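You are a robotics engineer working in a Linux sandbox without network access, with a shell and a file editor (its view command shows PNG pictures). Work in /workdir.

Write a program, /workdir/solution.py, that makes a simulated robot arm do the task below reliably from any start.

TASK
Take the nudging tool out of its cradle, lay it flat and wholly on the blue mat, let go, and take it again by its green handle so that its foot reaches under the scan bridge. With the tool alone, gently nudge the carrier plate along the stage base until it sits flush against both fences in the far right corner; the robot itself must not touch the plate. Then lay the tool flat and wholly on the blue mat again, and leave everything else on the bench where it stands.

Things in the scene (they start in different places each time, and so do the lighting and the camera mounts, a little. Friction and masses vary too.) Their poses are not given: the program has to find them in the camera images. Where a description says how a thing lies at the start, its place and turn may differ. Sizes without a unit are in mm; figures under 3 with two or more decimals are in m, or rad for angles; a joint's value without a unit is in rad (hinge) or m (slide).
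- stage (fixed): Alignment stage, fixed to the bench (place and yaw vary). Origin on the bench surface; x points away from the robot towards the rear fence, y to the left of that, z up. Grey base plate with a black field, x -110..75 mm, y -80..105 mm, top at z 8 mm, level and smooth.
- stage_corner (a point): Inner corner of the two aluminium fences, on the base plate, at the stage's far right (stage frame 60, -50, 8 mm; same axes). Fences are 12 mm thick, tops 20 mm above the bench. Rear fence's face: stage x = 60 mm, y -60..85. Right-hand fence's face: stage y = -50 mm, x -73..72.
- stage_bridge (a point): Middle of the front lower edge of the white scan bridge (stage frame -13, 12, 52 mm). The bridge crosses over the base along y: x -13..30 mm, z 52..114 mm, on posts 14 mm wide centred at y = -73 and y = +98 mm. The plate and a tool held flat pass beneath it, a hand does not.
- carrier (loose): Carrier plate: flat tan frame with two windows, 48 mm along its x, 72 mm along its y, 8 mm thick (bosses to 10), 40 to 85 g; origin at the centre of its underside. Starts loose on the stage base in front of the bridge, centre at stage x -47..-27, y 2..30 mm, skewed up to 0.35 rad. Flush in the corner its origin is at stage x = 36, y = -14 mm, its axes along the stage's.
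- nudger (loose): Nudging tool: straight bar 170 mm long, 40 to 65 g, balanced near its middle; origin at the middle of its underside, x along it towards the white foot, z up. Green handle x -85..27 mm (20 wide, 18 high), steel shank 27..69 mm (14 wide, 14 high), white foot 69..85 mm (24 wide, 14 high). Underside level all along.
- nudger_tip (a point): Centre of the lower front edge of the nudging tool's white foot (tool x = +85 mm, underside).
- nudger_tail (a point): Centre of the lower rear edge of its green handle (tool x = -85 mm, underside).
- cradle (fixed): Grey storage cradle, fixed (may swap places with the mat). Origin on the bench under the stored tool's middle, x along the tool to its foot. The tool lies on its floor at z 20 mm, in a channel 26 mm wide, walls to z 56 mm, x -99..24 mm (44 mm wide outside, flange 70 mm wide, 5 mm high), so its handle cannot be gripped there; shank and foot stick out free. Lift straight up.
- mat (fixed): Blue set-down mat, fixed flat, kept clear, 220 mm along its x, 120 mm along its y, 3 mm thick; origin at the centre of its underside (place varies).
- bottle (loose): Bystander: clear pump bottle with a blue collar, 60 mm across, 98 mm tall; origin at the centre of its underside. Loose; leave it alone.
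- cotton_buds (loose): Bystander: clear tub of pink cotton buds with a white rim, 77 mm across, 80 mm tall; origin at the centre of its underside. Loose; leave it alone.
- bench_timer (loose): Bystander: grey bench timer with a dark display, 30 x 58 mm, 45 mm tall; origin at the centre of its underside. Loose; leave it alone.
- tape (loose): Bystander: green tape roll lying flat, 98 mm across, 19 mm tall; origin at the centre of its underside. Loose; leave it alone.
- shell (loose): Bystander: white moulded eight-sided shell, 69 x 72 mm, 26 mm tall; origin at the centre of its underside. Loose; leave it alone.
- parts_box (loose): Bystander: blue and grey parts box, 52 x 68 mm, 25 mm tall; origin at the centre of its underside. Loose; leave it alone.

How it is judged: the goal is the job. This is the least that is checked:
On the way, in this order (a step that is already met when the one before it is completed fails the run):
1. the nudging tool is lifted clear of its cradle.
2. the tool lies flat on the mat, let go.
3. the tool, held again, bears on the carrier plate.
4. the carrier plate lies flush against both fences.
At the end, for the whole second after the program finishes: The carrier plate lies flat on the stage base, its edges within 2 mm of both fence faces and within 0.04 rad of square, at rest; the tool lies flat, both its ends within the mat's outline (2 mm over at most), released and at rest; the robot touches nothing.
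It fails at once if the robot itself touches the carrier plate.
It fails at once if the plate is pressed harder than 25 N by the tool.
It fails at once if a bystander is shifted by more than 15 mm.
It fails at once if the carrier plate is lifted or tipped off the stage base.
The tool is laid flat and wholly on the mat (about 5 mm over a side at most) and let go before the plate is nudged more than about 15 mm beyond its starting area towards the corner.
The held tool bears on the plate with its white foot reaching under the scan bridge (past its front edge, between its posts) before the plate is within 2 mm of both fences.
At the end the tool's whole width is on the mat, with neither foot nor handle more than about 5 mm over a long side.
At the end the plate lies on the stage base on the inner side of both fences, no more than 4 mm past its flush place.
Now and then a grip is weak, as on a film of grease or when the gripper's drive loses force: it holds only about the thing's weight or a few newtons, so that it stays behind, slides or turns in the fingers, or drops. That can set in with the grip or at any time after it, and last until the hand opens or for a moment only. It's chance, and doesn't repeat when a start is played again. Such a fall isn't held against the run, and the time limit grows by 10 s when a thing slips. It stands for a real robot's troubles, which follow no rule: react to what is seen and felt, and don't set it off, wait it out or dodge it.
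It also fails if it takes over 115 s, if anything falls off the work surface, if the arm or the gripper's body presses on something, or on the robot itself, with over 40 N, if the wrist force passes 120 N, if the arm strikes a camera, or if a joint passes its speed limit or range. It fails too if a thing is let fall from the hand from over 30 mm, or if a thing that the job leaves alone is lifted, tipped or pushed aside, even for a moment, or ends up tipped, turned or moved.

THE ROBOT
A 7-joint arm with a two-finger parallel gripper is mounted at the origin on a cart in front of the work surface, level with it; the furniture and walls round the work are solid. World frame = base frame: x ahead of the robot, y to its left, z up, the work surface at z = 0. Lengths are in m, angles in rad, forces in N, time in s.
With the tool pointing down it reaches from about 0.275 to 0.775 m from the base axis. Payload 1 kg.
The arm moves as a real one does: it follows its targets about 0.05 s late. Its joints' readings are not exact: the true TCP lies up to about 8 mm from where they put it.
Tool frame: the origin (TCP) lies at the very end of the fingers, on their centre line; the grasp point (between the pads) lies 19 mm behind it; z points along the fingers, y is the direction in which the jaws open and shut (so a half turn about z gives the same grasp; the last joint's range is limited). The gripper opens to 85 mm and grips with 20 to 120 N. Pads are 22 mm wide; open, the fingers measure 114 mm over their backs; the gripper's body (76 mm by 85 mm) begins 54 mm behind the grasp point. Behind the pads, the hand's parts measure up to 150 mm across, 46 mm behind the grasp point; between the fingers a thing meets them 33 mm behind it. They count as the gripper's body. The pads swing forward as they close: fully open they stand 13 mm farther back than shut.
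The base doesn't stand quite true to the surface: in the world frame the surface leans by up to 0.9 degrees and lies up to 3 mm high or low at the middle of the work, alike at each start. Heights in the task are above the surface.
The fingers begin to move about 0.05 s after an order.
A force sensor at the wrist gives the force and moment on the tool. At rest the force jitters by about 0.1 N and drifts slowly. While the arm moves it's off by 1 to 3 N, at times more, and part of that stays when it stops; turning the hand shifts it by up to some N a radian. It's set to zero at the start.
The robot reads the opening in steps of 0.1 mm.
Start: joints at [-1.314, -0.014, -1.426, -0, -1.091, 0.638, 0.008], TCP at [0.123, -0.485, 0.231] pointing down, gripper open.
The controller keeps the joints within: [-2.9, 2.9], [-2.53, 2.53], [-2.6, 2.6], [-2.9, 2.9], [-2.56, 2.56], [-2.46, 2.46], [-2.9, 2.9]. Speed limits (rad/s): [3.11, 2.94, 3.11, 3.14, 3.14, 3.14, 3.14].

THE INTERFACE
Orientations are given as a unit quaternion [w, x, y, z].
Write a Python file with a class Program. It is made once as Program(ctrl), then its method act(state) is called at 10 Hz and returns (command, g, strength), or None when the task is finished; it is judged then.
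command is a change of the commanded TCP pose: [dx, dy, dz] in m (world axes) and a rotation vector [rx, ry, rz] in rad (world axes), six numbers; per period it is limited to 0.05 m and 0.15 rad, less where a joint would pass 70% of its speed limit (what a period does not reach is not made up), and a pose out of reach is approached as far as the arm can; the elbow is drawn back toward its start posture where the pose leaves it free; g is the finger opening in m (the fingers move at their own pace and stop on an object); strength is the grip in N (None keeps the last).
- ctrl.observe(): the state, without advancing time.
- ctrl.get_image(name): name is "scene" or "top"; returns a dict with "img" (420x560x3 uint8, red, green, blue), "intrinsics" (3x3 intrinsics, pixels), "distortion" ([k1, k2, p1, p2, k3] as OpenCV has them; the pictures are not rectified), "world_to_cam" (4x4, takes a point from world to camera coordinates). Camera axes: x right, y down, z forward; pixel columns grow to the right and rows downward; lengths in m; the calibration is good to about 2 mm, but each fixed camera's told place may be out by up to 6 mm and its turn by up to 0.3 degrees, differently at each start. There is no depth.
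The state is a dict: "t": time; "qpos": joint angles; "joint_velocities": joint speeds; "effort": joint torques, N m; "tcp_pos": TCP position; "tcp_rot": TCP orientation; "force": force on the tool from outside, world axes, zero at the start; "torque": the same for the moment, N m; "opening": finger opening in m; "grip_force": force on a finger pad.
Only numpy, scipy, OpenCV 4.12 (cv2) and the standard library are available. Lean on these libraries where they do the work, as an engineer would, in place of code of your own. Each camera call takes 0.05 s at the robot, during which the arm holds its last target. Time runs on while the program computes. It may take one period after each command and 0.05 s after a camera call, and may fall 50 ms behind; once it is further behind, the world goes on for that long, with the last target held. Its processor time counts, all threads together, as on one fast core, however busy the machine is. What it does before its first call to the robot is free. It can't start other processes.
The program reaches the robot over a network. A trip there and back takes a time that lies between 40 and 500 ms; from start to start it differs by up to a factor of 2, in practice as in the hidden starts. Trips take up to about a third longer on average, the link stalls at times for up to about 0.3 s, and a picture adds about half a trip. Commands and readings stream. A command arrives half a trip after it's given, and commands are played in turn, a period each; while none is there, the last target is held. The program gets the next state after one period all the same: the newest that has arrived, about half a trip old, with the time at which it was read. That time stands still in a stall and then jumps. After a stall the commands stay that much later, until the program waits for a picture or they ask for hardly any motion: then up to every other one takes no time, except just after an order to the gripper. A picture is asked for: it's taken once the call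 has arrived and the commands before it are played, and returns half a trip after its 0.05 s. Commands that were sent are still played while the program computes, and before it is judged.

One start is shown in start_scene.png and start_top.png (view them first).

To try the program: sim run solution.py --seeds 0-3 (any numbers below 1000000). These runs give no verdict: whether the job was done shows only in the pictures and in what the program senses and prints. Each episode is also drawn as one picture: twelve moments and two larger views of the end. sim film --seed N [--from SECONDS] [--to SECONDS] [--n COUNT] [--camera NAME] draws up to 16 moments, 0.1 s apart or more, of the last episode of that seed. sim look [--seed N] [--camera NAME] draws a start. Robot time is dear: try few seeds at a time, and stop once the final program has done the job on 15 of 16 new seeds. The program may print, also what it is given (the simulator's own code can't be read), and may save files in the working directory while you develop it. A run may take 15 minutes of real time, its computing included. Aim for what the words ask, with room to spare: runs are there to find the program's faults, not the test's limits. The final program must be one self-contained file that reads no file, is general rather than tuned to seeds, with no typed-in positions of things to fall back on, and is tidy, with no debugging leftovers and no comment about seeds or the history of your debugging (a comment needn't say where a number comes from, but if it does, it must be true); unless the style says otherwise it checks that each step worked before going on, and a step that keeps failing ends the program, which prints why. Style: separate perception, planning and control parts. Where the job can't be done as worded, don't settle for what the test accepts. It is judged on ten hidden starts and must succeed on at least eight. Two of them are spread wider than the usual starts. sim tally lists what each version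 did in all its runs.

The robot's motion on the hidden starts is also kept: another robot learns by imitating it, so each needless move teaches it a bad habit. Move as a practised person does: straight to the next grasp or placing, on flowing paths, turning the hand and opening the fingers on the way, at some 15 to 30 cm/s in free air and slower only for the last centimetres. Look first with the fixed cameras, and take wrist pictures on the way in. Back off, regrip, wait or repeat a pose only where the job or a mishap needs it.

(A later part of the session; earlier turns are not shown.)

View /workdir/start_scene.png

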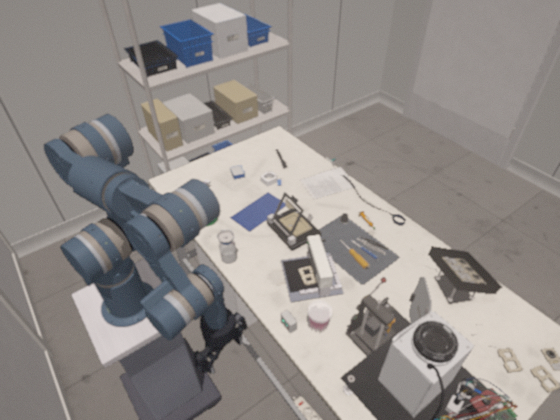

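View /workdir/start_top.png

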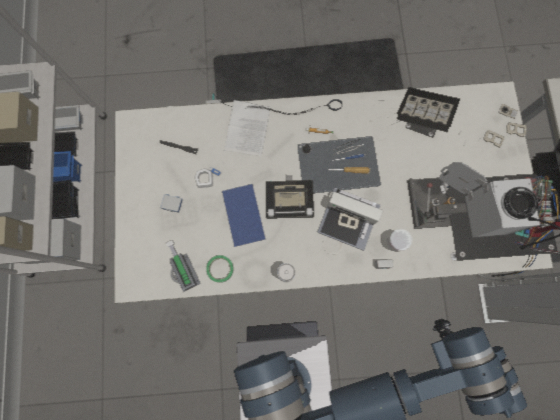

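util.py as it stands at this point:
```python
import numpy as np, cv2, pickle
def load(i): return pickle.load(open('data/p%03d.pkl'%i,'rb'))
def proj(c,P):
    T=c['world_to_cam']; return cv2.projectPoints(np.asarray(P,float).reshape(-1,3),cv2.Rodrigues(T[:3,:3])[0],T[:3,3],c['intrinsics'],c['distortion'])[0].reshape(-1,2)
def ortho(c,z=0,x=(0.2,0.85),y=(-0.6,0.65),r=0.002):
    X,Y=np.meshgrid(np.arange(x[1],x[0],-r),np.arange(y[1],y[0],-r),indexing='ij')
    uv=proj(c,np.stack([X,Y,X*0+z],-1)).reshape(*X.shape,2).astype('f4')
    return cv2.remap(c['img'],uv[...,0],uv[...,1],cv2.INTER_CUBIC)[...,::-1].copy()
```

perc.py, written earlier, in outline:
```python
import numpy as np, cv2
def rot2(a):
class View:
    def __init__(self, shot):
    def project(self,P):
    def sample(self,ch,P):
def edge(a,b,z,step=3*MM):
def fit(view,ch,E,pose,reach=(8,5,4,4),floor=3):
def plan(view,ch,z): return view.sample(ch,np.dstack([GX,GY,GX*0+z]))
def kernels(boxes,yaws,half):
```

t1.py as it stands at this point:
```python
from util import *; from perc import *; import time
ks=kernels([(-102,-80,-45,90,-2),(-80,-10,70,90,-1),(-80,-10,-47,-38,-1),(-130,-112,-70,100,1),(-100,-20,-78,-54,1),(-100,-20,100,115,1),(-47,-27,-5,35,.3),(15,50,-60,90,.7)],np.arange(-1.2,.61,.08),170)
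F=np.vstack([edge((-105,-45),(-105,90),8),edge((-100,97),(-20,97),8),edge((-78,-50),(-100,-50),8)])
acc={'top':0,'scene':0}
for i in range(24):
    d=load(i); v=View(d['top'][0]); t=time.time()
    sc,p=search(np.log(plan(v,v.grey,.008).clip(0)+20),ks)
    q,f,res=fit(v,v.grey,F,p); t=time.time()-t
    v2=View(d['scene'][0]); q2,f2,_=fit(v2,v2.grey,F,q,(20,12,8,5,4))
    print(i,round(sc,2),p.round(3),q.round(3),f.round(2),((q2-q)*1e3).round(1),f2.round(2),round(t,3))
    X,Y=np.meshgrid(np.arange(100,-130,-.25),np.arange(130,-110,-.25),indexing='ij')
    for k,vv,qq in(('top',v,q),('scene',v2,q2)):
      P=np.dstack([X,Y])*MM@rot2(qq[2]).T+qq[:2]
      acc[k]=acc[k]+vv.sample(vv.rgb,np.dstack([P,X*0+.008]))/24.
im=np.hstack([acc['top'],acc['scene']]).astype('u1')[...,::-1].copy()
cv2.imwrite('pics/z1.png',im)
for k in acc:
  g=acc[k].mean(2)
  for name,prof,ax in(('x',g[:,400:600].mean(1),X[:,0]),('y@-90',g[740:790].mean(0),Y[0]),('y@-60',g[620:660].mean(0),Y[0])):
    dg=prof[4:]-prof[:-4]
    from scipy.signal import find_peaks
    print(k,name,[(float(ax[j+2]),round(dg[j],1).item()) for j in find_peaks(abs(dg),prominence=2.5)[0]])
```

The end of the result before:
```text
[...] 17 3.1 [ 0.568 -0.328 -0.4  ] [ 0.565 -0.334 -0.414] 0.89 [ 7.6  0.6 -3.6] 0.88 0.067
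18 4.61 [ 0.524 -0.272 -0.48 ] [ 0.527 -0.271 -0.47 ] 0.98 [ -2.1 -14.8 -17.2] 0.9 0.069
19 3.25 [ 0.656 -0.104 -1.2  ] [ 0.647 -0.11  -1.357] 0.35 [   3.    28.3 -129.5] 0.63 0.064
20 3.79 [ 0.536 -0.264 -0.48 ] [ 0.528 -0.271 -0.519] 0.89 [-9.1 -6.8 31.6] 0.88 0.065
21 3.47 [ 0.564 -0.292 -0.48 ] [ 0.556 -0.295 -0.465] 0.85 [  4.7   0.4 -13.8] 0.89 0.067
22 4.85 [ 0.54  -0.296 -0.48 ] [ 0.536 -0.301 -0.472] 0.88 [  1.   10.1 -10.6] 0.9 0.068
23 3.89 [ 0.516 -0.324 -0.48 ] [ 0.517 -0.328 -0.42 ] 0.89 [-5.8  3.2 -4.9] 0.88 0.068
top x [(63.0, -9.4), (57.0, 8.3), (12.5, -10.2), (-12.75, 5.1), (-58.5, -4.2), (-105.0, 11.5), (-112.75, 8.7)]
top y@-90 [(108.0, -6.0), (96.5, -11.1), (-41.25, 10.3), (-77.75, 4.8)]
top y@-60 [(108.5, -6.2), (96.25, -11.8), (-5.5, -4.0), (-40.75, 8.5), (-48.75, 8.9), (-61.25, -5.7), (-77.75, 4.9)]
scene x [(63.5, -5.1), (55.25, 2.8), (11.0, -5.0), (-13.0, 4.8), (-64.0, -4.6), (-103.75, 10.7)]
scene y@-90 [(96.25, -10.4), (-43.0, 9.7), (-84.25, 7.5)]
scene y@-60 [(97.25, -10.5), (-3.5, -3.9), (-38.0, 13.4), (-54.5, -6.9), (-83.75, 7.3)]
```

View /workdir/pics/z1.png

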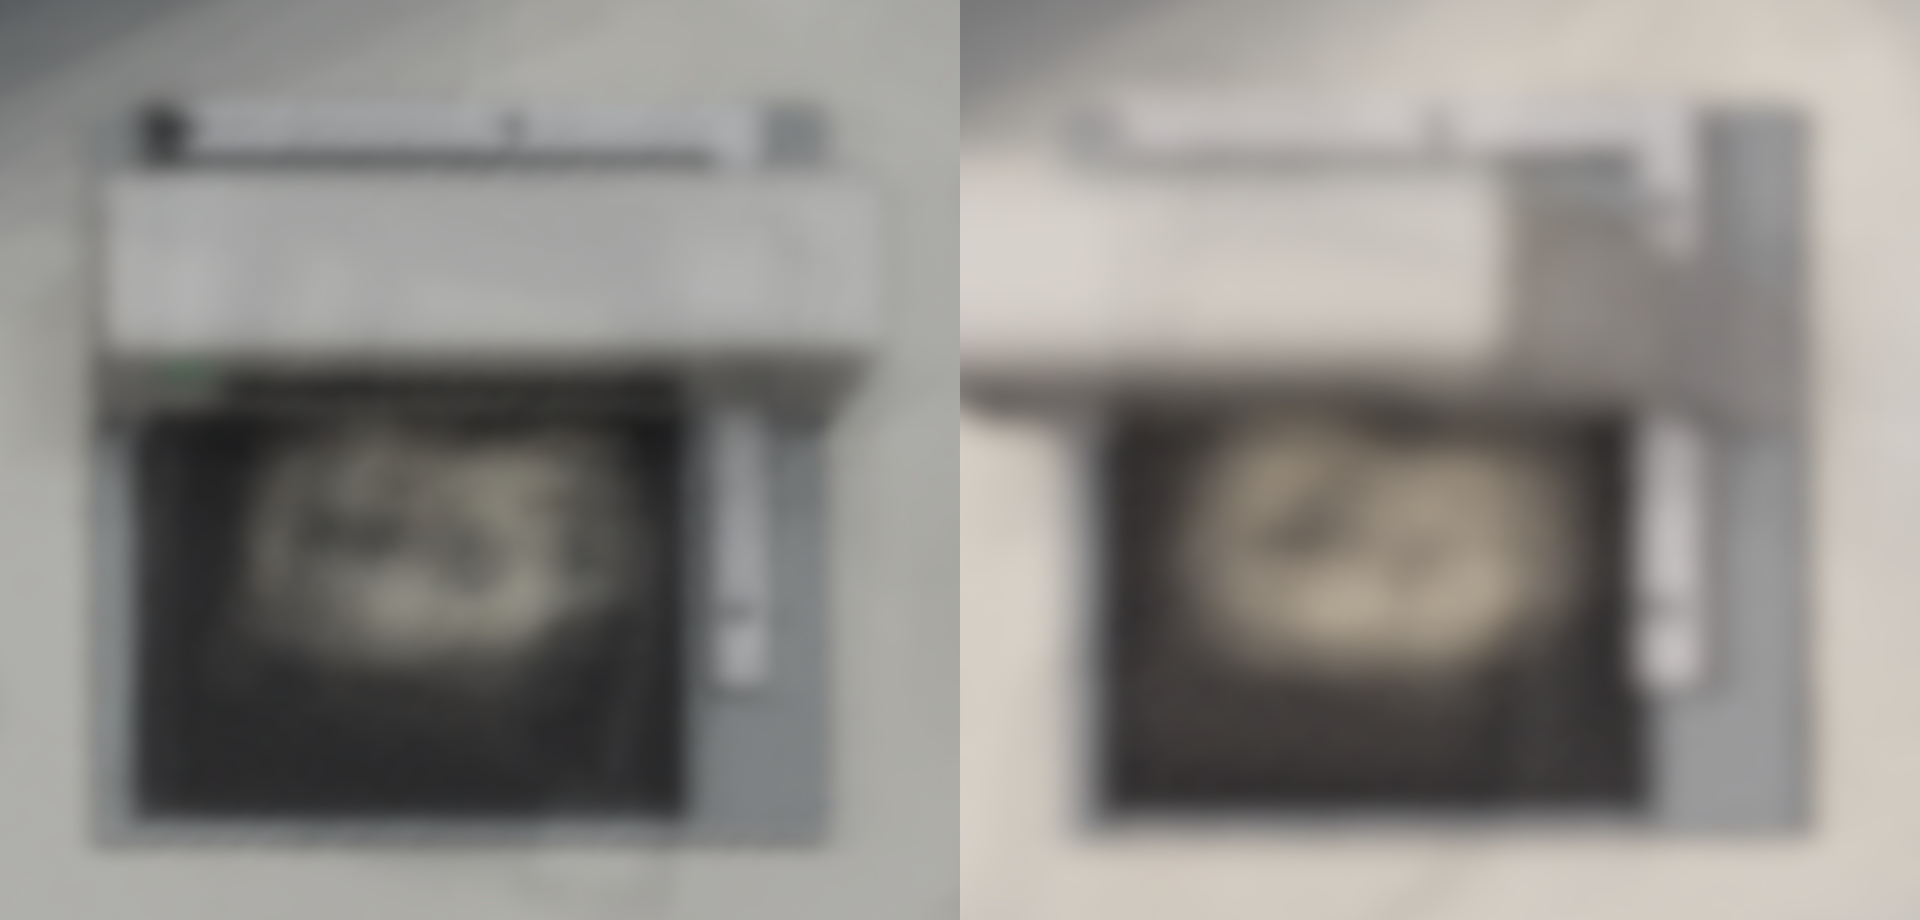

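```bash
cd /workdir; cat >> perc.py <<'E'
def peaks(im,ks,n):
    S=np.array([cv2.filter2D(im,-1,K) for _,K in ks]); best=S.max(0); out=[]
    for _ in range(n):
        i=np.unravel_index(best.argmax(),best.shape)
        out.append((best[i],np.array([GX[i],GY[i],ks[S[(slice(None),)+i].argmax()][0]])))
        cv2.circle(best,(int(i[1]),int(i[0])),12,-1e9,-1)
    return out
def outline(view,pose,x0,x1,y0,y1,z0,z1,trim=3):
    eye=(view.eye[:2]-pose[:2])@rot2(pose[2])/MM
    z=lambda seen: z0 if seen else z1
    return np.vstack([edge((x0+trim,y0),(x1-trim,y0),z(eye[1]<y0)),edge((x1,y0+trim),(x1,y1-trim),z(eye[0]>x1)),
      edge((x1-trim,y1),(x0+trim,y1),z(eye[1]>y1)),edge((x0,y1-trim),(x0,y0+trim),z(eye[0]<x0))])
E
cat > t1.py <<'E'
from util import *; from perc import *; import time
from scipy.signal import find_peaks
ks=kernels([(-102,-76,-42,92,-2),(-76,-15,72,92,-1),(-76,-15,-43,-32,-1),(-130,-108,-70,100,1),(-100,-20,-78,-46,1),(-100,-20,97,115,1),(-57,-17,-15,45,.7),(15,50,-60,90,.3)],np.arange(-1.2,.61,.08),170)
kh=kernels([(-85,27,-8,8,1),(-95,37,14,26,-1),(-95,37,-26,-14,-1),(-101,-89,-10,10,-.3),(31,43,-10,10,-.3)],np.arange(-1.57,1.57,.1),110)
F=np.vstack([edge((-104,-40),(-104,90),8),edge((-100,94),(-20,94),8),edge((-80,-44),(-100,-44),8)])
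acc={'top':0,'scene':0,'h':0,'p':0}
for i in range(24):
    d=load(i); v=View(d['top'][0]); t=time.time()
    c=peaks(np.log(plan(v,v.grey,.008).clip(0)+20),ks,3)
    fs=[fit(v,v.grey,F,p) for _,p in c]; q,f,_=max(fs,key=lambda a:a[1]); t=time.time()-t
    v2=View(d['scene'][0]); q2,f2,_=fit(v2,v2.grey,F,q,(20,12,8,5,4))
    hs=peaks(plan(v,v.greenness,.038),kh,2); h=hs[0][1]
    h,fh,_=fit(v,v.green,outline(v,h,-85,27,-10,10,38,38),h)
    print(i,[round(a[0].item(),1) for a in c],[round(a[1].item(),2) for a in fs],q.round(3),((q2-q)*1e3).round(1),f2.round(2),round(t,3),[round(a[0].item(),2) for a in hs],h.round(3),fh.round(2))
    best=None
    for a in (-.25,0,.25):
      p=np.r_[q[:2]+rot2(q[2])@[-.037,.016],q[2]+a]
      r=fit(v,v.grey,outline(v,p,-24,24,-36,36,8,16,5),p,(16,12,8,5,4))
      if best is None or r[1]>best[1]:best=r
    X,Y=np.meshgrid(np.arange(100,-130,-.25),np.arange(130,-110,-.25),indexing='ij')
    for k,vv,qq,z in(('top',v,q,8),('scene',v2,q2,8),('h',v,h,38),('p',v,best[0],16)):
      P=np.dstack([X,Y])*MM@rot2(qq[2]).T+qq[:2]
      acc[k]=acc[k]+vv.sample(vv.rgb,np.dstack([P,X*0+z*MM]))/24.
im=np.hstack([acc['h'],acc['p']]).astype('u1')[...,::-1].copy()
cv2.imwrite('pics/z1.png',im)
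for k in acc:
  g=acc[k].mean(2)
  if k=='h': g=acc[k][...,1]-acc[k][...,[0,2]].mean(2)
  L=(('x',g[:,400:600].mean(1),X[:,0]),('y@-90',g[740:790].mean(0),Y[0]),('y@-60',g[620:660].mean(0),Y[0])) if len(k)>1 else (('x',g[:,500:540].mean(1),X[:,0]),('x+15',g[:,450:470].mean(1),X[:,0]),('x-15',g[:,570:590].mean(1),X[:,0]),('y',g[380:420].mean(0),Y[0]))
  for name,prof,ax in L:
    dg=prof[4:]-prof[:-4]
    print(k,name,[(float(ax[j+2]),round(dg[j],1).item()) for j in find_peaks(abs(dg),prominence=2.)[0]])
E
python3 t1.py
```

View /workdir/pics/z1.png

```text
0 [4.4, 3.3, 2.7] [1.0, 0.33, 0.35] [ 0.547 -0.308 -0.503] [-2.8  6.2  7.3] 1.0 0.071 [0.53, 0.52] [ 0.628  0.112 -0.197] 0.0
1 [4.3, 3.3, 2.7] [0.94, 0.28, 0.29] [ 0.533 -0.285 -0.265] [ 12.3  -7.5 -12.1] 0.97 0.068 [0.49, 0.48] [0.482 0.415 0.087] 0.0
2 [4.6, 3.3, 2.6] [1.0, 0.44, 0.38] [ 0.549 -0.305 -0.481] [-6.1  7.3  5.2] 1.0 0.068 [0.59, 0.58] [0.6   0.1   0.324] 0.01
3 [3.3, 3.0, 2.2] [0.4, 0.94, 0.36] [ 0.546 -0.317 -0.323] [ -0.1   3.7 -30.7] 0.99 0.071 [0.6, 0.59] [0.517 0.138 0.199] 0.0
4 [3.5, 3.4, 2.3] [0.35, 1.0, 0.37] [ 0.596 -0.301 -0.435] [ 2.   1.1 10. ] 1.0 0.069 [0.57, 0.56] [0.492 0.111 0.423] 0.0
5 [4.1, 3.7, 2.3] [1.0, 0.32, 0.32] [ 0.59  -0.311 -0.486] [ 1.7  1.2 -0. ] 1.0 0.069 [0.52, 0.51] [ 0.476  0.35  -0.221] 0.01
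6 [2.5, 2.0, 1.5] [1.0, 0.31, 0.24] [ 0.577 -0.318 -0.399] [ 0.7  9.6 -4.1] 1.0 0.066 [0.48, 0.48] [0.635 0.193 0.765] 0.0
7 [3.7, 3.7, 2.4] [0.35, 0.96, 0.32] [ 0.582 -0.314 -0.43 ] [ -8.2   1.1 -13.5] 0.99 0.066 [0.58, 0.57] [0.481 0.392 0.833] 0.01
8 [3.6, 3.5, 2.3] [1.0, 0.32, 0.28] [ 0.522 -0.317 -0.303] [7.5 3.6 9.7] 1.0 0.067 [0.53, 0.52] [0.56  0.102 0.366] 0.01
9 [3.9, 3.5, 2.3] [1.0, 0.4, 0.36] [ 0.56  -0.34  -0.461] [-7.5  6.  -4.6] 1.0 0.064 [0.55, 0.55] [0.541 0.413 0.659] 0.01
10 [3.0, 2.1, 1.7] [0.94, 0.27, 0.37] [ 0.585 -0.318 -0.463] [ 7.7  6.  -1.6] 0.91 0.066 [0.44, 0.43] [0.494 0.389 0.429] 0.0
11 [4.5, 3.4, 2.6] [1.0, 0.42, 0.32] [ 0.501 -0.273 -0.493] [0.9 0.3 6.5] 1.0 0.065 [0.58, 0.57] [ 0.555  0.365 -0.042] 0.01
12 [3.5, 3.5, 2.3] [1.0, 0.4, 0.33] [ 0.55  -0.359 -0.436] [ 1.9 -8.  -3.2] 1.0 0.067 [0.63, 0.63] [0.57  0.46  0.536] 0.0
13 [2.5, 2.1, 1.5] [0.99, 0.29, 0.28] [ 0.566 -0.294 -0.437] [-3.6 -0.2 -2.1] 1.0 0.066 [0.44, 0.43] [0.51  0.355 0.321] 0.0
14 [3.8, 3.2, 2.4] [1.0, 0.45, 0.32] [ 0.578 -0.313 -0.282] [ -0.6   5.6 -10.1] 0.92 0.066 [0.52, 0.52] [0.556 0.448 0.215] 0.01
15 [2.1, 2.0, 1.4] [1.0, 0.42, 0.32] [ 0.558 -0.305 -0.49 ] [ 8.9 -7.3 -4.1] 1.0 0.067 [0.42, 0.41] [0.53  0.398 0.061] 0.0
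16 [3.6, 3.5, 2.3] [0.42, 1.0, 0.31] [ 0.547 -0.316 -0.41 ] [ 6.7 10.8 -4.9] 0.97 0.065 [0.61, 0.61] [0.581 0.388 0.112] 0.01
17 [2.8, 2.0, 1.6] [0.92, 0.36, 0.27] [ 0.56  -0.329 -0.414] [13.4 -1.2  0.8] 1.0 0.066 [0.38, 0.35] [0.613 0.094 0.314] 1.0
18 [4.3, 3.3, 2.4] [1.0, 0.29, 0.41] [ 0.521 -0.278 -0.482] [ 3.5 -4.8  1.8] 0.97 0.068 [0.53, 0.52] [0.581 0.416 0.351] 0.01
19 [3.2, 2.5, 2.1] [0.47, 0.88, 0.83] [ 0.549 -0.301 -0.387] [ 8.2  5.8 18.8] 1.0 0.066 [0.55, 0.55] [0.596 0.118 0.281] 0.01
20 [3.5, 2.3, 2.1] [0.99, 0.31, 0.4] [ 0.53  -0.267 -0.491] [-10.3  -7.5  10. ] 1.0 0.067 [0.45, 0.45] [0.532 0.404 0.22 ] 0.0
21 [3.1, 2.1, 2.0] [0.96, 0.4, 0.29] [ 0.555 -0.292 -0.462] [ 6.3 -0.2 -5.8] 1.0 0.07 [0.41, 0.4] [0.594 0.102 0.35 ] 0.0
22 [4.5, 3.4, 2.7] [1.0, 0.32, 0.45] [ 0.537 -0.298 -0.469] [ 0.6  9.8 -6.3] 0.91 0.068 [0.52, 0.52] [0.544 0.43  0.184] 0.02
23 [3.5, 3.5, 2.4] [1.0, 0.37, 0.33] [ 0.517 -0.324 -0.416] [-5.7  3.1 -1.4] 1.0 0.064 [0.52, 0.52] [ 0.503  0.353 -0.27 ] 0.0
top x [(64.0, -7.2), (58.0, 9.0), (13.25, -11.2), (-11.0, 6.2), (-42.5, 2.7), (-57.25, -5.7), (-104.0, 12.1), (-111.5, 8.2)]
top y@-90 [(105.75, -7.1), (93.75, -11.6), (-44.0, 11.8), (-80.25, 5.9)]
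top y@-60 [(106.0, -7.2), (93.75, -11.8), (34.75, 2.2), (-4.75, -2.6), (-43.5, 10.2), (-51.0, 9.3), (-63.5, -7.1), (-80.5, 5.9)]
scene x [(64.25, -4.3), (56.5, 3.1), (11.75, -5.6), (-12.0, 5.2), (-64.0, -5.2), (-103.0, 11.4)]
scene y@-90 [(94.0, -10.4), (-45.0, 10.4), (-78.5, -2.1), (-86.25, 8.3)]
scene y@-60 [(95.0, -10.4), (58.5, 2.4), (-10.0, -3.2), (-40.5, 14.9), (-56.5, -8.5), (-66.0, 2.6), (-86.5, 7.8)]
h x []
h x+15 []
h x-15 []
h y []
p x [(93.0, 2.8), (47.0, -7.7), (18.75, 17.3), (-12.5, 3.8), (-24.75, -19.3), (-72.75, 8.9)]
p x+15 [(88.5, 2.2), (48.0, -6.7), (24.0, 16.3), (11.5, -16.2), (-12.5, 20.4), (-25.0, -18.8), (-76.75, 7.6)]
p x-15 [(95.0, 2.6), (48.5, -7.0), (23.0, 14.8), (6.5, -17.2), (-14.0, 19.8), (-24.25, -19.2), (-76.25, 6.7)]
p y [(82.25, -5.2), (37.25, 17.9), (27.75, -17.5), (4.5, 18.4), (-8.25, -17.0), (-23.75, 17.4), (-37.0, -18.6), (-57.25, 4.4)]
```

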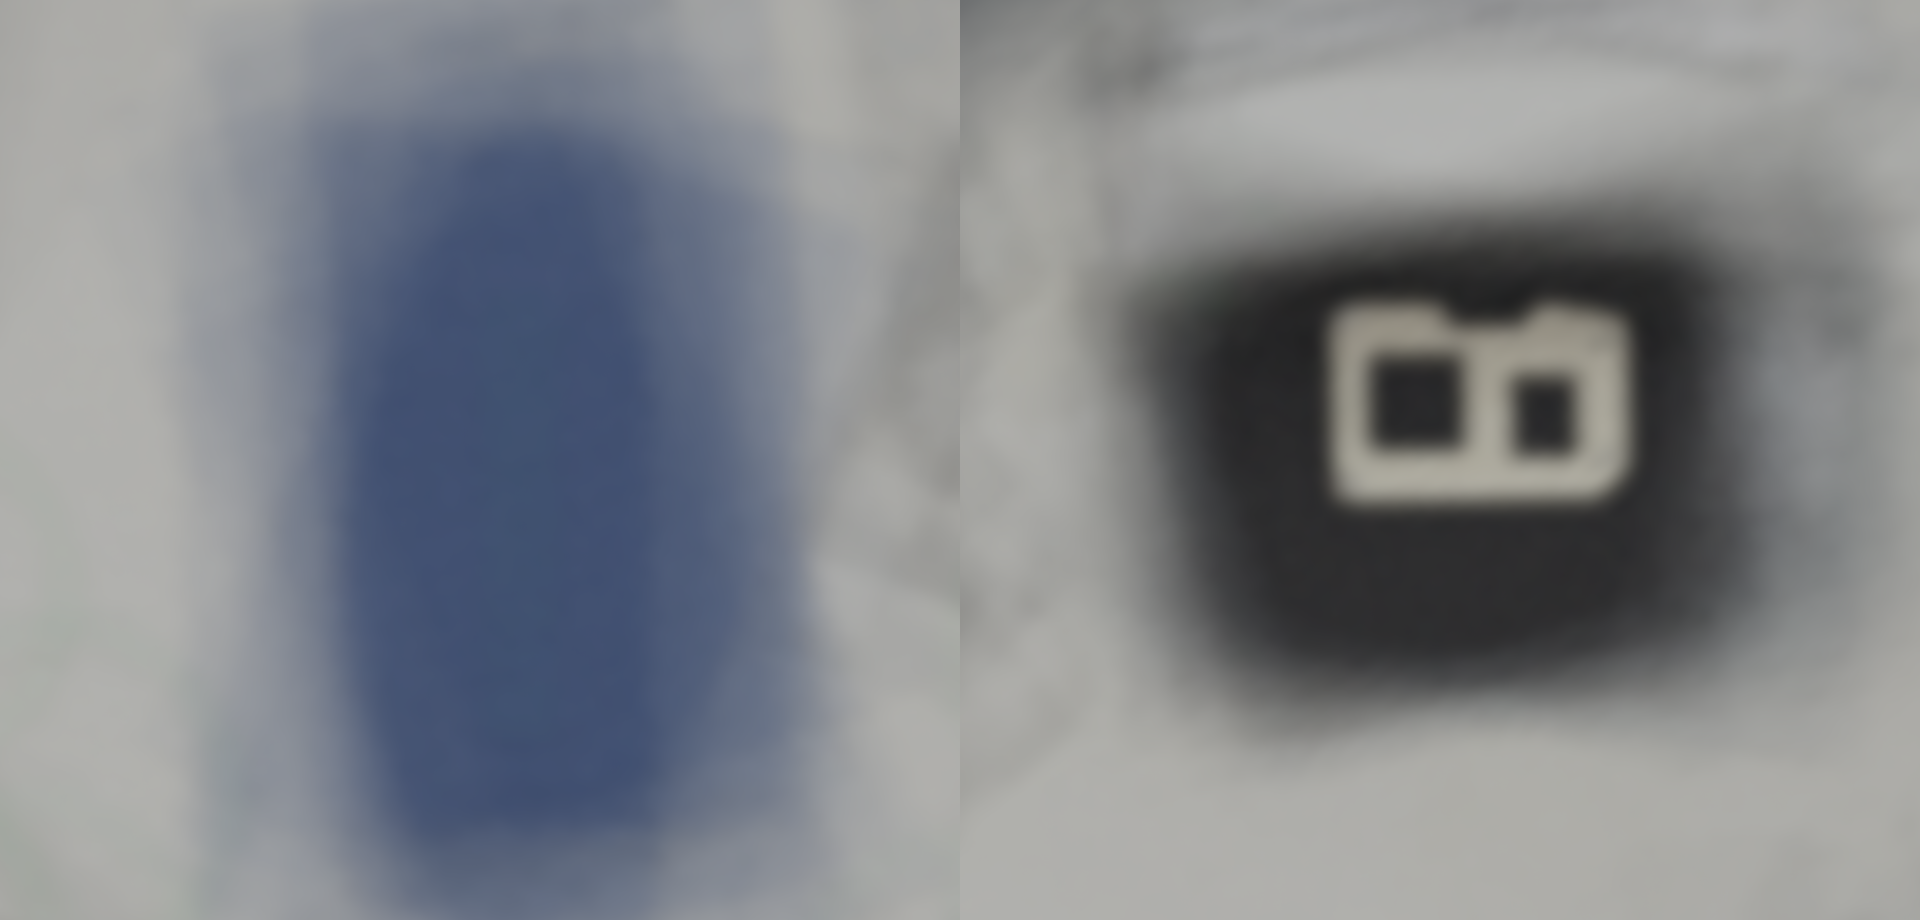

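```bash
cd /workdir; cat > mot.py <<'E'
from scipy.spatial.transform import Rotation
DT=0.1
def hand_rot(yaw): return Rotation.from_euler('xz',[np.pi,yaw])
def quat(q): return Rotation.from_quat(np.roll(q,-1))
def trajectory(points,speeds,blend=.05,accel=.6):
    scale=np.array([1,1,1,.25]); P=np.array(points,float)*scale
    path,cap=[P[0]],[0.]
    def add(pts,v): path.extend(pts); cap.extend(np.broadcast_to(v,len(pts)))
    def line(b,v): add(np.linspace(path[-1],b,int(np.linalg.norm(b-path[-1])/5e-4)+3)[1:],v)
    for i in range(1,len(P)-1):
        a,b=P[i-1]-P[i],P[i+1]-P[i]; la,lb=np.linalg.norm(a)+1e-9,np.linalg.norm(b)+1e-9
        ra,rb=min(blend,la/2),min(blend,lb/2)
        line(P[i]+a/la*ra,speeds[i-1])
        u=np.linspace(0,1,60)[1:,None]
        bend=np.linalg.norm(a/la+b/lb)+1e-6
        add(P[i]+(1-u)**2*a/la*ra+u**2*b/lb*rb,np.minimum(np.linspace(speeds[i-1],speeds[i],59),np.sqrt(2*accel*min(ra,rb)/bend)))
    line(P[-1],speeds[-1]); cap[-1]=0
    path=np.array(path); ds=np.linalg.norm(np.diff(path,axis=0),axis=1)+1e-9; s=np.r_[0,np.cumsum(ds)]
    v2=np.array(cap)**2
    v2=np.minimum.accumulate(v2-2*accel*s)+2*accel*s
    v2=np.minimum.accumulate((v2+2*accel*s)[::-1])[::-1]-2*accel*s
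    v=np.sqrt(v2.clip(0))
    t=np.r_[0,np.cumsum(2*ds/(v[1:]+v[:-1]+1e-6))]
    ts=np.linspace(0,t[-1],int(np.ceil(t[-1]/DT))+1)[1:]
    return np.column_stack([np.interp(ts,t,c) for c in path.T])/scale
class Arm:
    def __init__(s,st):
        s.st=st; s.pos=np.array(st['tcp_pos']); s.rot=quat(st['tcp_rot']); m=s.rot.as_matrix(); s.yaw=np.arctan2(m[1,0],m[0,0]); s.g=.085; s.f=40
    @property
    def pose(s): return np.r_[s.pos,s.yaw]
    def step(s,p):
        r=hand_rot(p[3]); c=np.r_[p[:3]-s.pos,(r*s.rot.inv()).as_rotvec()]
        s.pos,s.yaw,s.rot=np.array(p[:3]),p[3],r
        s.st=yield c,s.g,s.f
    def move(s,pts,v,blend=.05):
        for p in trajectory([s.pose]+list(pts),np.broadcast_to(v,len(pts)),blend): yield from s.step(p)
    def wait(s,n):
        for _ in range(n): yield from s.step(s.pose)
E
cat > exp_head.py <<'E'
import pickle,os
KS=kernels([(-102,-76,-42,92,-2),(-76,-15,72,92,-1),(-76,-15,-43,-32,-1),(-130,-108,-70,100,1),(-100,-20,-78,-46,1),(-100,-20,97,115,1),(-57,-17,-15,45,.7),(15,50,-60,90,.3)],np.arange(-1.2,.61,.08),170)
KH=kernels([(-85,27,-8,8,1),(-95,37,14,26,-1),(-95,37,-26,-14,-1),(-101,-89,-10,10,-.3),(31,43,-10,10,-.3)],np.arange(-1.57,1.57,.1),110)
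KM=kernels([(-110,110,-60,60,1)],np.arange(-1.57,1.57,.1),130)
F=np.vstack([edge((-104,-40),(-104,90),8),edge((-100,94),(-20,94),8),edge((-80,-44),(-100,-44),8)])
def survey(v):
    lg=np.log(v.grey+20)*100
    q=max([fit(v,lg,F,p) for _,p in peaks(plan(v,lg,.008),KS,3)],key=lambda a:a[1])[0]
    h=peaks(plan(v,v.greenness.clip(0),.038),KH,1)[0][1]
    h=fit(v,v.green,outline(v,h,-85,27,-10,10,38,38),h)[0]
    m=peaks(plan(v,v.blueness.clip(0),.003),KM,1)[0][1]
    m=fit(v,v.blue,outline(v,m,-110,110,-60,60,3,3),m,(16,8,5,4))[0]
    return q,h,m
def at(f,x,y,z,a=0): return np.r_[f[:2]+rot2(f[2])@[x*MM,y*MM],z*MM,f[2]+a]
class Program:
    def __init__(s,c): s.c=c; s.gen=None; s.log=[]; s.pics=[]; s.tag=''
    def pic(s,tag):
        s.pics.append((tag,s.c.get_image('top'),s.c.get_image('scene'),s.c.observe(),s.arm.pose))
    def act(s,st):
        try:
            if s.gen is None:
                s.arm=Arm(st); s.gen=s.run(); c=next(s.gen)
            else: c=s.gen.send(st)
            s.log.append((st,s.arm.pose,s.arm.g,s.tag)); return c
        except StopIteration:
            os.makedirs('runs',exist_ok=True)
            n=len(os.listdir('runs')); pickle.dump((s.log,s.pics),open('runs/r%03d.pkl'%n,'wb')); print('saved',n)
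E
cat > e1.py <<'E'
    def run(s):
        a=s.arm; s.pic('start'); q,h,m=survey(View(s.pics[0][1])); print(q,h,m)
        yield from a.move([np.r_[.42,-.15,.2,-.4],at(h,52,0,150),at(h,52,0,70)],.28,.12)
        yield from a.wait(2); s.pic('hover')
        yield from a.move([at(h,52,0,150),at(m,50,0,150),at(m,50,0,30)],.28)
        yield from a.wait(2); s.pic('mat')
        yield from a.move([at(m,-35,0,30)],.28)
        yield from a.wait(2); s.pic('mat2')
        yield from a.move([at(m,-35,0,170),at(q,-200,16,170),at(q,-200,16,35)],.28)
        yield from a.wait(2); s.pic('stage')
        yield from a.move([at(q,-120,0,40)],.1)
        yield from a.wait(2); s.pic('stage2')
E
cat perc.py mot.py exp_head.py e1.py > dev.py; sim run dev.py --seeds 0-1
cat >> util.py <<'E'
def run(n): return pickle.load(open('runs/r%03d.pkl'%n,'rb'))
def crop(c,P,w=45,k=4):
    u,v=proj(c,P)[0].astype(int)
    im=cv2.copyMakeBorder(c['img'],w,w,w,w,0)[v:v+2*w,u:u+2*w,::-1]
    im=cv2.resize(im,None,fx=k,fy=k,interpolation=cv2.INTER_CUBIC)
    p=(proj(c,P)[0]-[u-w,v-w]+.5)*k
    cv2.circle(im,tuple(p.astype(int)),2,(0,0,255),-1); return im
E
python3 -c "
from util import *
rows=[]
for n in (0,1):
  L,P=run(n)
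  for k in (1,2): rows.append(np.hstack([crop(p[k],p[3]['tcp_pos']) for p in P[1:]]))
  for p in P: print(p[0],p[3]['t'],p[3]['qpos'].round(2),((p[3]['tcp_pos']-p[4][:3])*1e3).round(2),p[3]['force'].round(2),p[3]['torque'].round(3))
cv2.imwrite('pics/z1.png',np.vstack(rows))
cv2.imwrite('pics/z2.png',np.vstack([np.hstack([P[i][k]['img'][...,::-1] for i in (1,2,4)]) for k in (1,2)]))
"
```

View /workdir/pics/z1.png

View /workdir/pics/z2.png

```text
seed 0: ran (17.67 s, 0.34 s of it while the program computed)
  peaks (forces smoothed over 0.04 s; joint_speed as a share of its limit): {'wrist_N': 1.33, 'joint_speed': 0.22}
  printed:
    [ 0.54713922 -0.30900581 -0.50496938] [0.48892717 0.31650303 0.04504434] [0.60731135 0.11509372 0.12442801]
    saved 0
seed 1: ran (20.01 s, 0.29 s of it while the program computed)
  peaks (forces smoothed over 0.04 s; joint_speed as a share of its limit): {'wrist_N': 1.87, 'joint_speed': 0.23}
  printed:
    [ 0.53919574 -0.28733672 -0.267445  ] [0.52653686 0.15432618 0.29384628] [0.4635199  0.41395972 0.25419718]
    saved 1
seed 0 drawn, picture: /workdir/pics/film_26_0.png
seed 1 drawn, picture: /workdir/pics/film_26_1.png
2 run
start 0.5167 [-1.31 -0.01 -1.43 -0.   -1.09  0.64  0.01] [-0.03  0.03 -0.05] [ 0.08 -0.04 -0.02] [ 0.006 -0.003 -0.005]
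hover 6.1583 [ 0.54  0.45 -1.26  0.   -0.83  0.59  0.49] [-0.8  -0.44 -0.08] [-1.36 -0.53  0.06] [-0.014  0.04   0.002]
mat 9.1583 [ 0.19  0.61 -1.15 -0.   -0.76  0.62  0.06] [-0.   -0.48  0.  ] [-1.28 -0.7   0.01] [-0.018  0.048  0.009]
mat2 10.7333 [ 0.2   0.36 -1.45 -0.   -0.86  0.47  0.07] [-0.04 -0.5   0.47] [-1.21 -0.69 -0.16] [-0.015  0.028 -0.001]
stage 14.5 [-0.47 -0.09 -1.91 -0.   -1.03  0.29  0.03] [ 0.04 -0.16  0.52] [-0.9  -0.01  0.08] [-0.003  0.028  0.003]
stage2 16.2917 [-0.51  0.14 -1.68  0.   -0.93  0.39 -0.  ] [ 0.24 -0.55  0.06] [-0.88 -0.19  0.  ] [-0.002  0.029  0.001]
start 0.725 [-1.31 -0.01 -1.43  0.   -1.09  0.64  0.01] [-0.    0.01 -0.03] [-0.   -0.03 -0.12] [ 0.    -0.001  0.012]
hover 6.2917 [ 0.29  0.37 -1.36 -0.   -0.87  0.55 -0.  ] [-0.46 -0.49  0.05] [0.04 1.23 0.07] [ 0.018 -0.004  0.031]
mat 9.6833 [ 0.7   0.6  -1.15 -0.   -0.76  0.62  0.45] [ 0.12 -0.27  0.28] [ 0.12  1.14 -0.  ] [ 0.013 -0.003  0.025]
mat2 11.575 [ 0.76  0.38 -1.42 -0.   -0.85  0.48  0.51] [-0.24 -0.65  0.33] [ 0.35  1.02 -0.04] [ 0.03  -0.004  0.022]
stage 16.525 [-0.55 -0.14 -1.96 -0.   -1.05  0.28 -0.28] [ 0.06 -0.67  0.63] [ 0.19  0.72 -0.08] [ 0.015 -0.003  0.018]
stage2 18.5917 [-0.54  0.1  -1.72  0.   -0.95  0.38 -0.27] [ 0.38 -0.24  0.52] [ 0.21  0.85 -0.01] [ 0.006 -0.024  0.013]
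```

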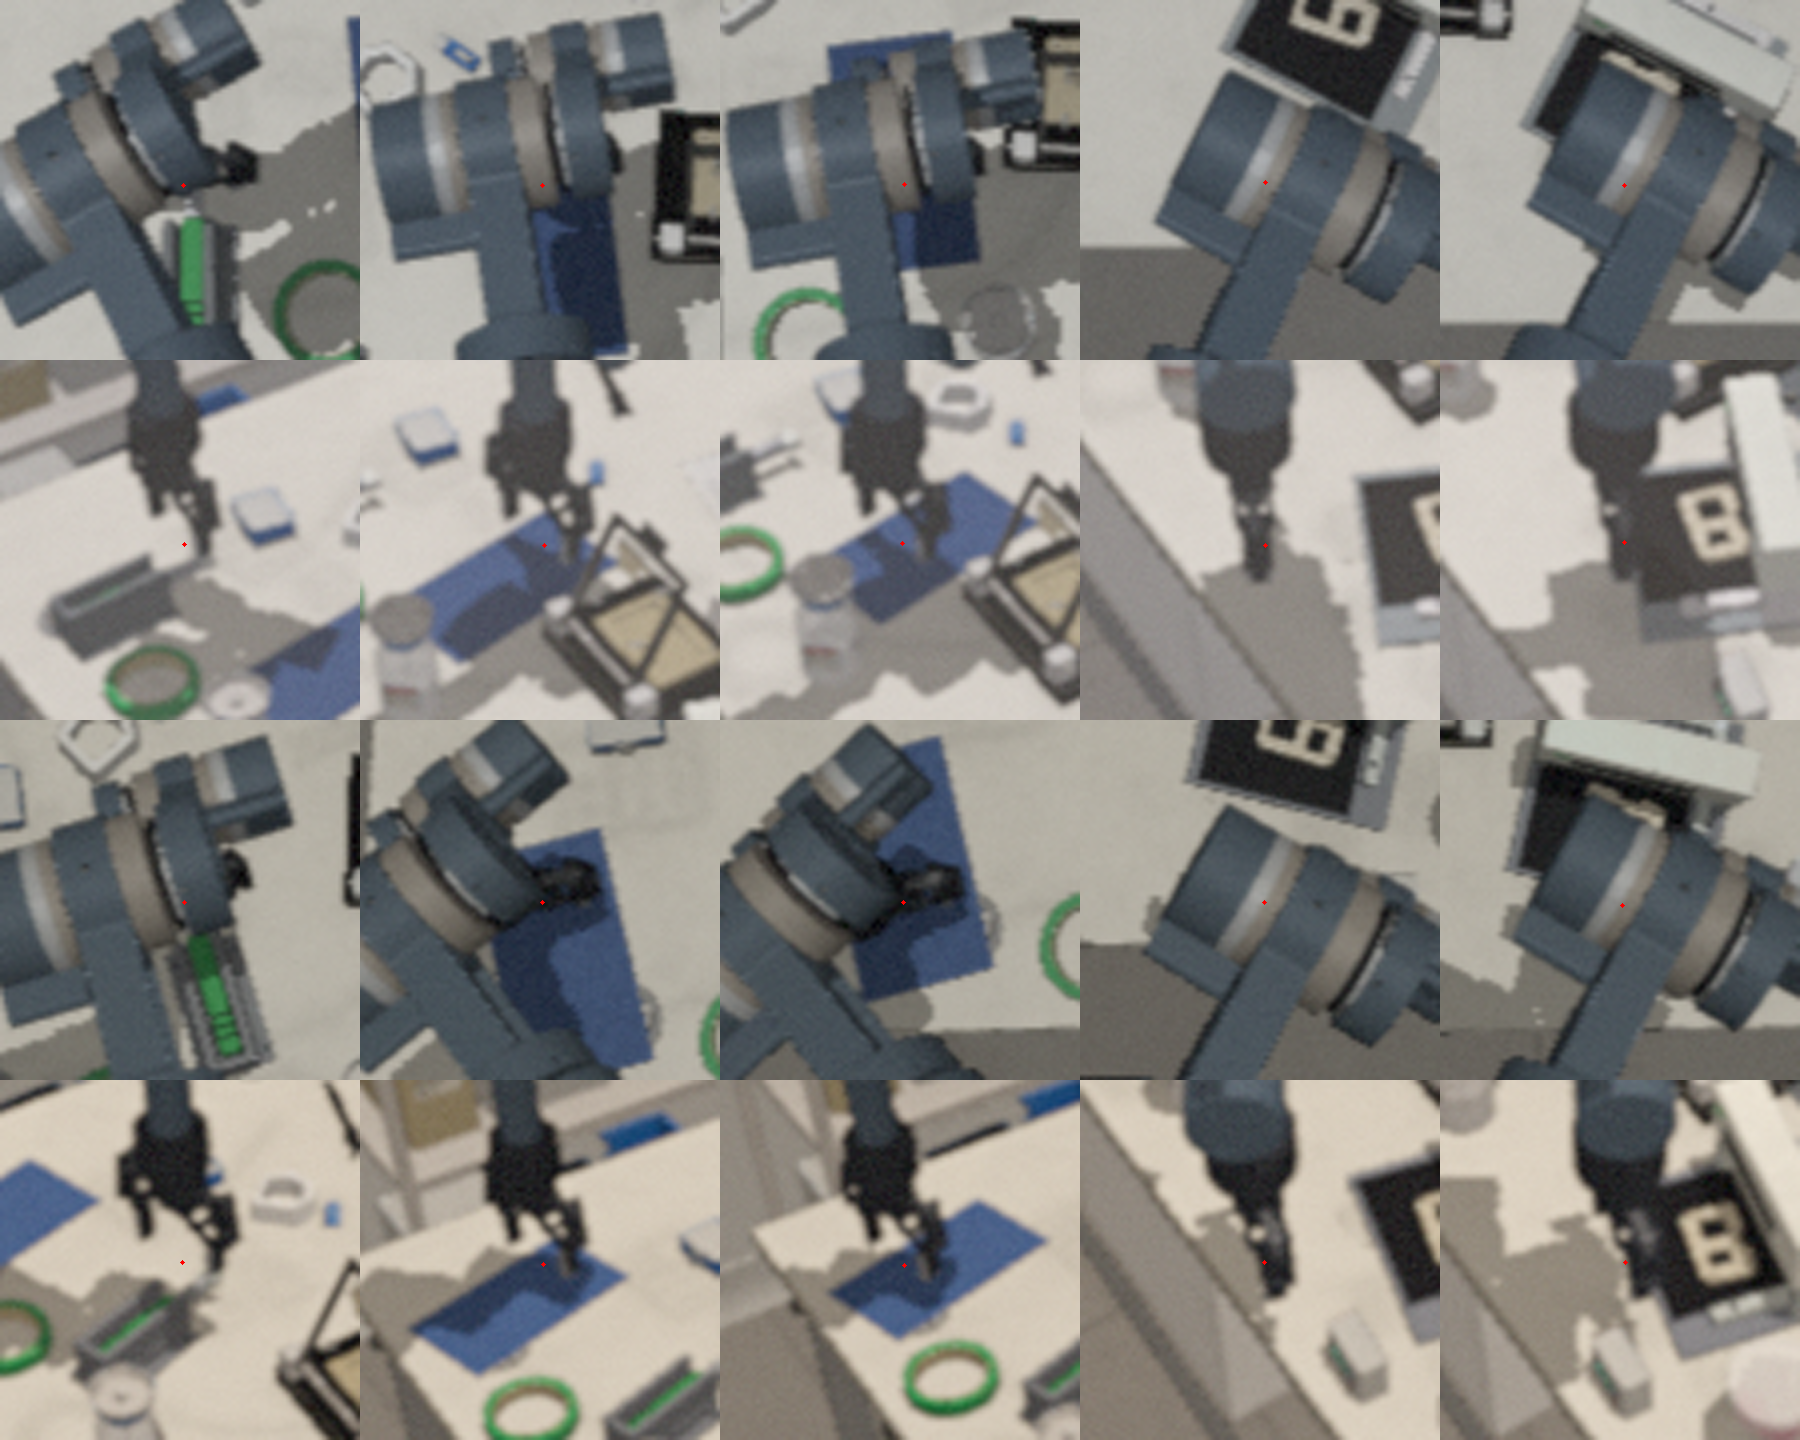

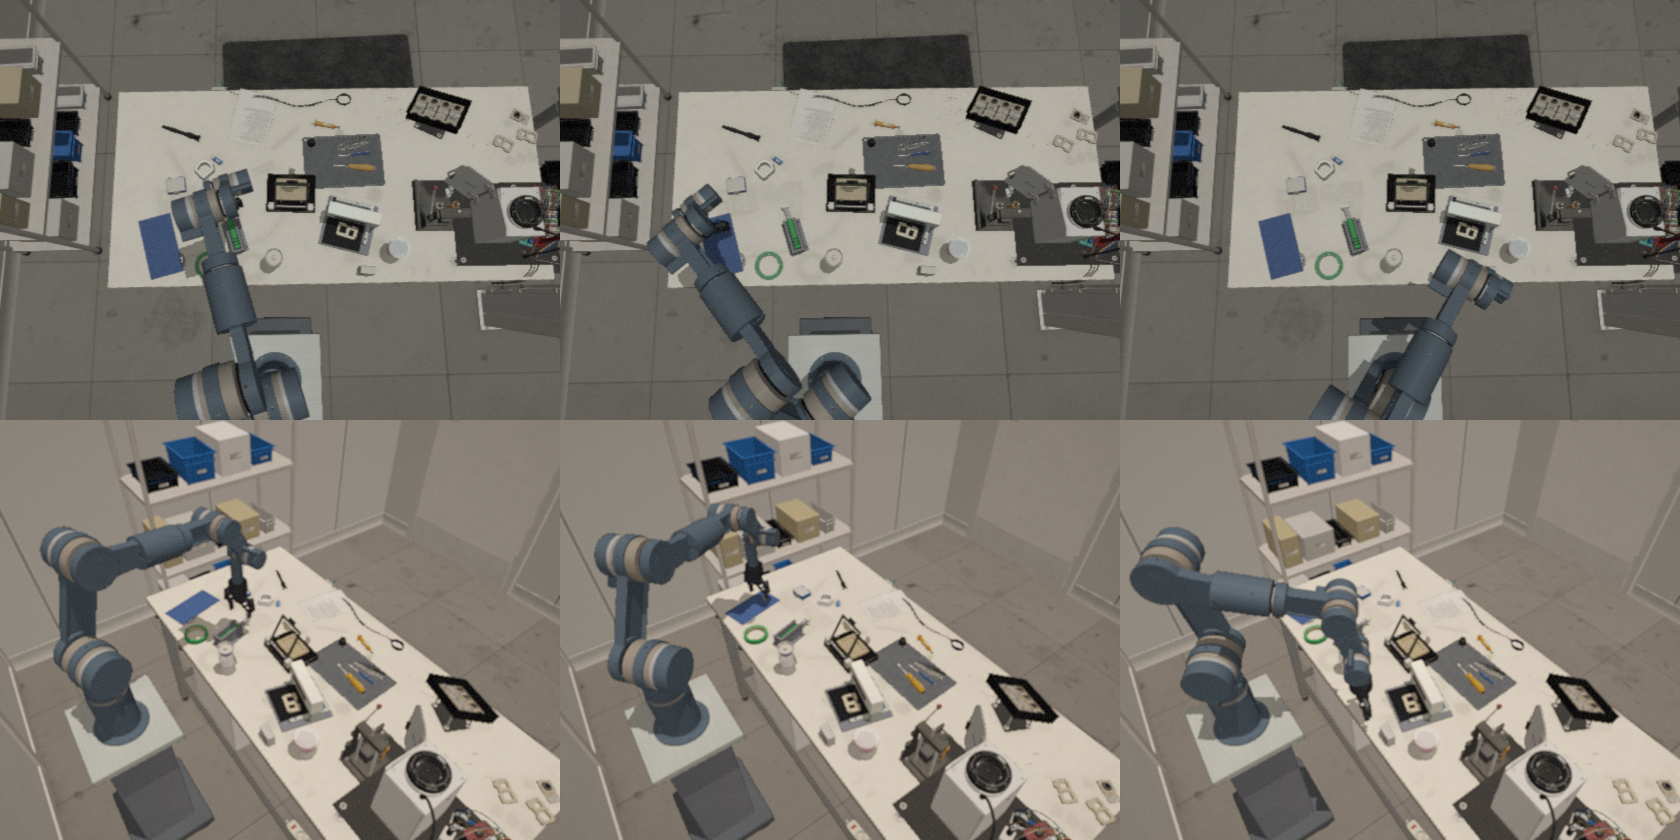

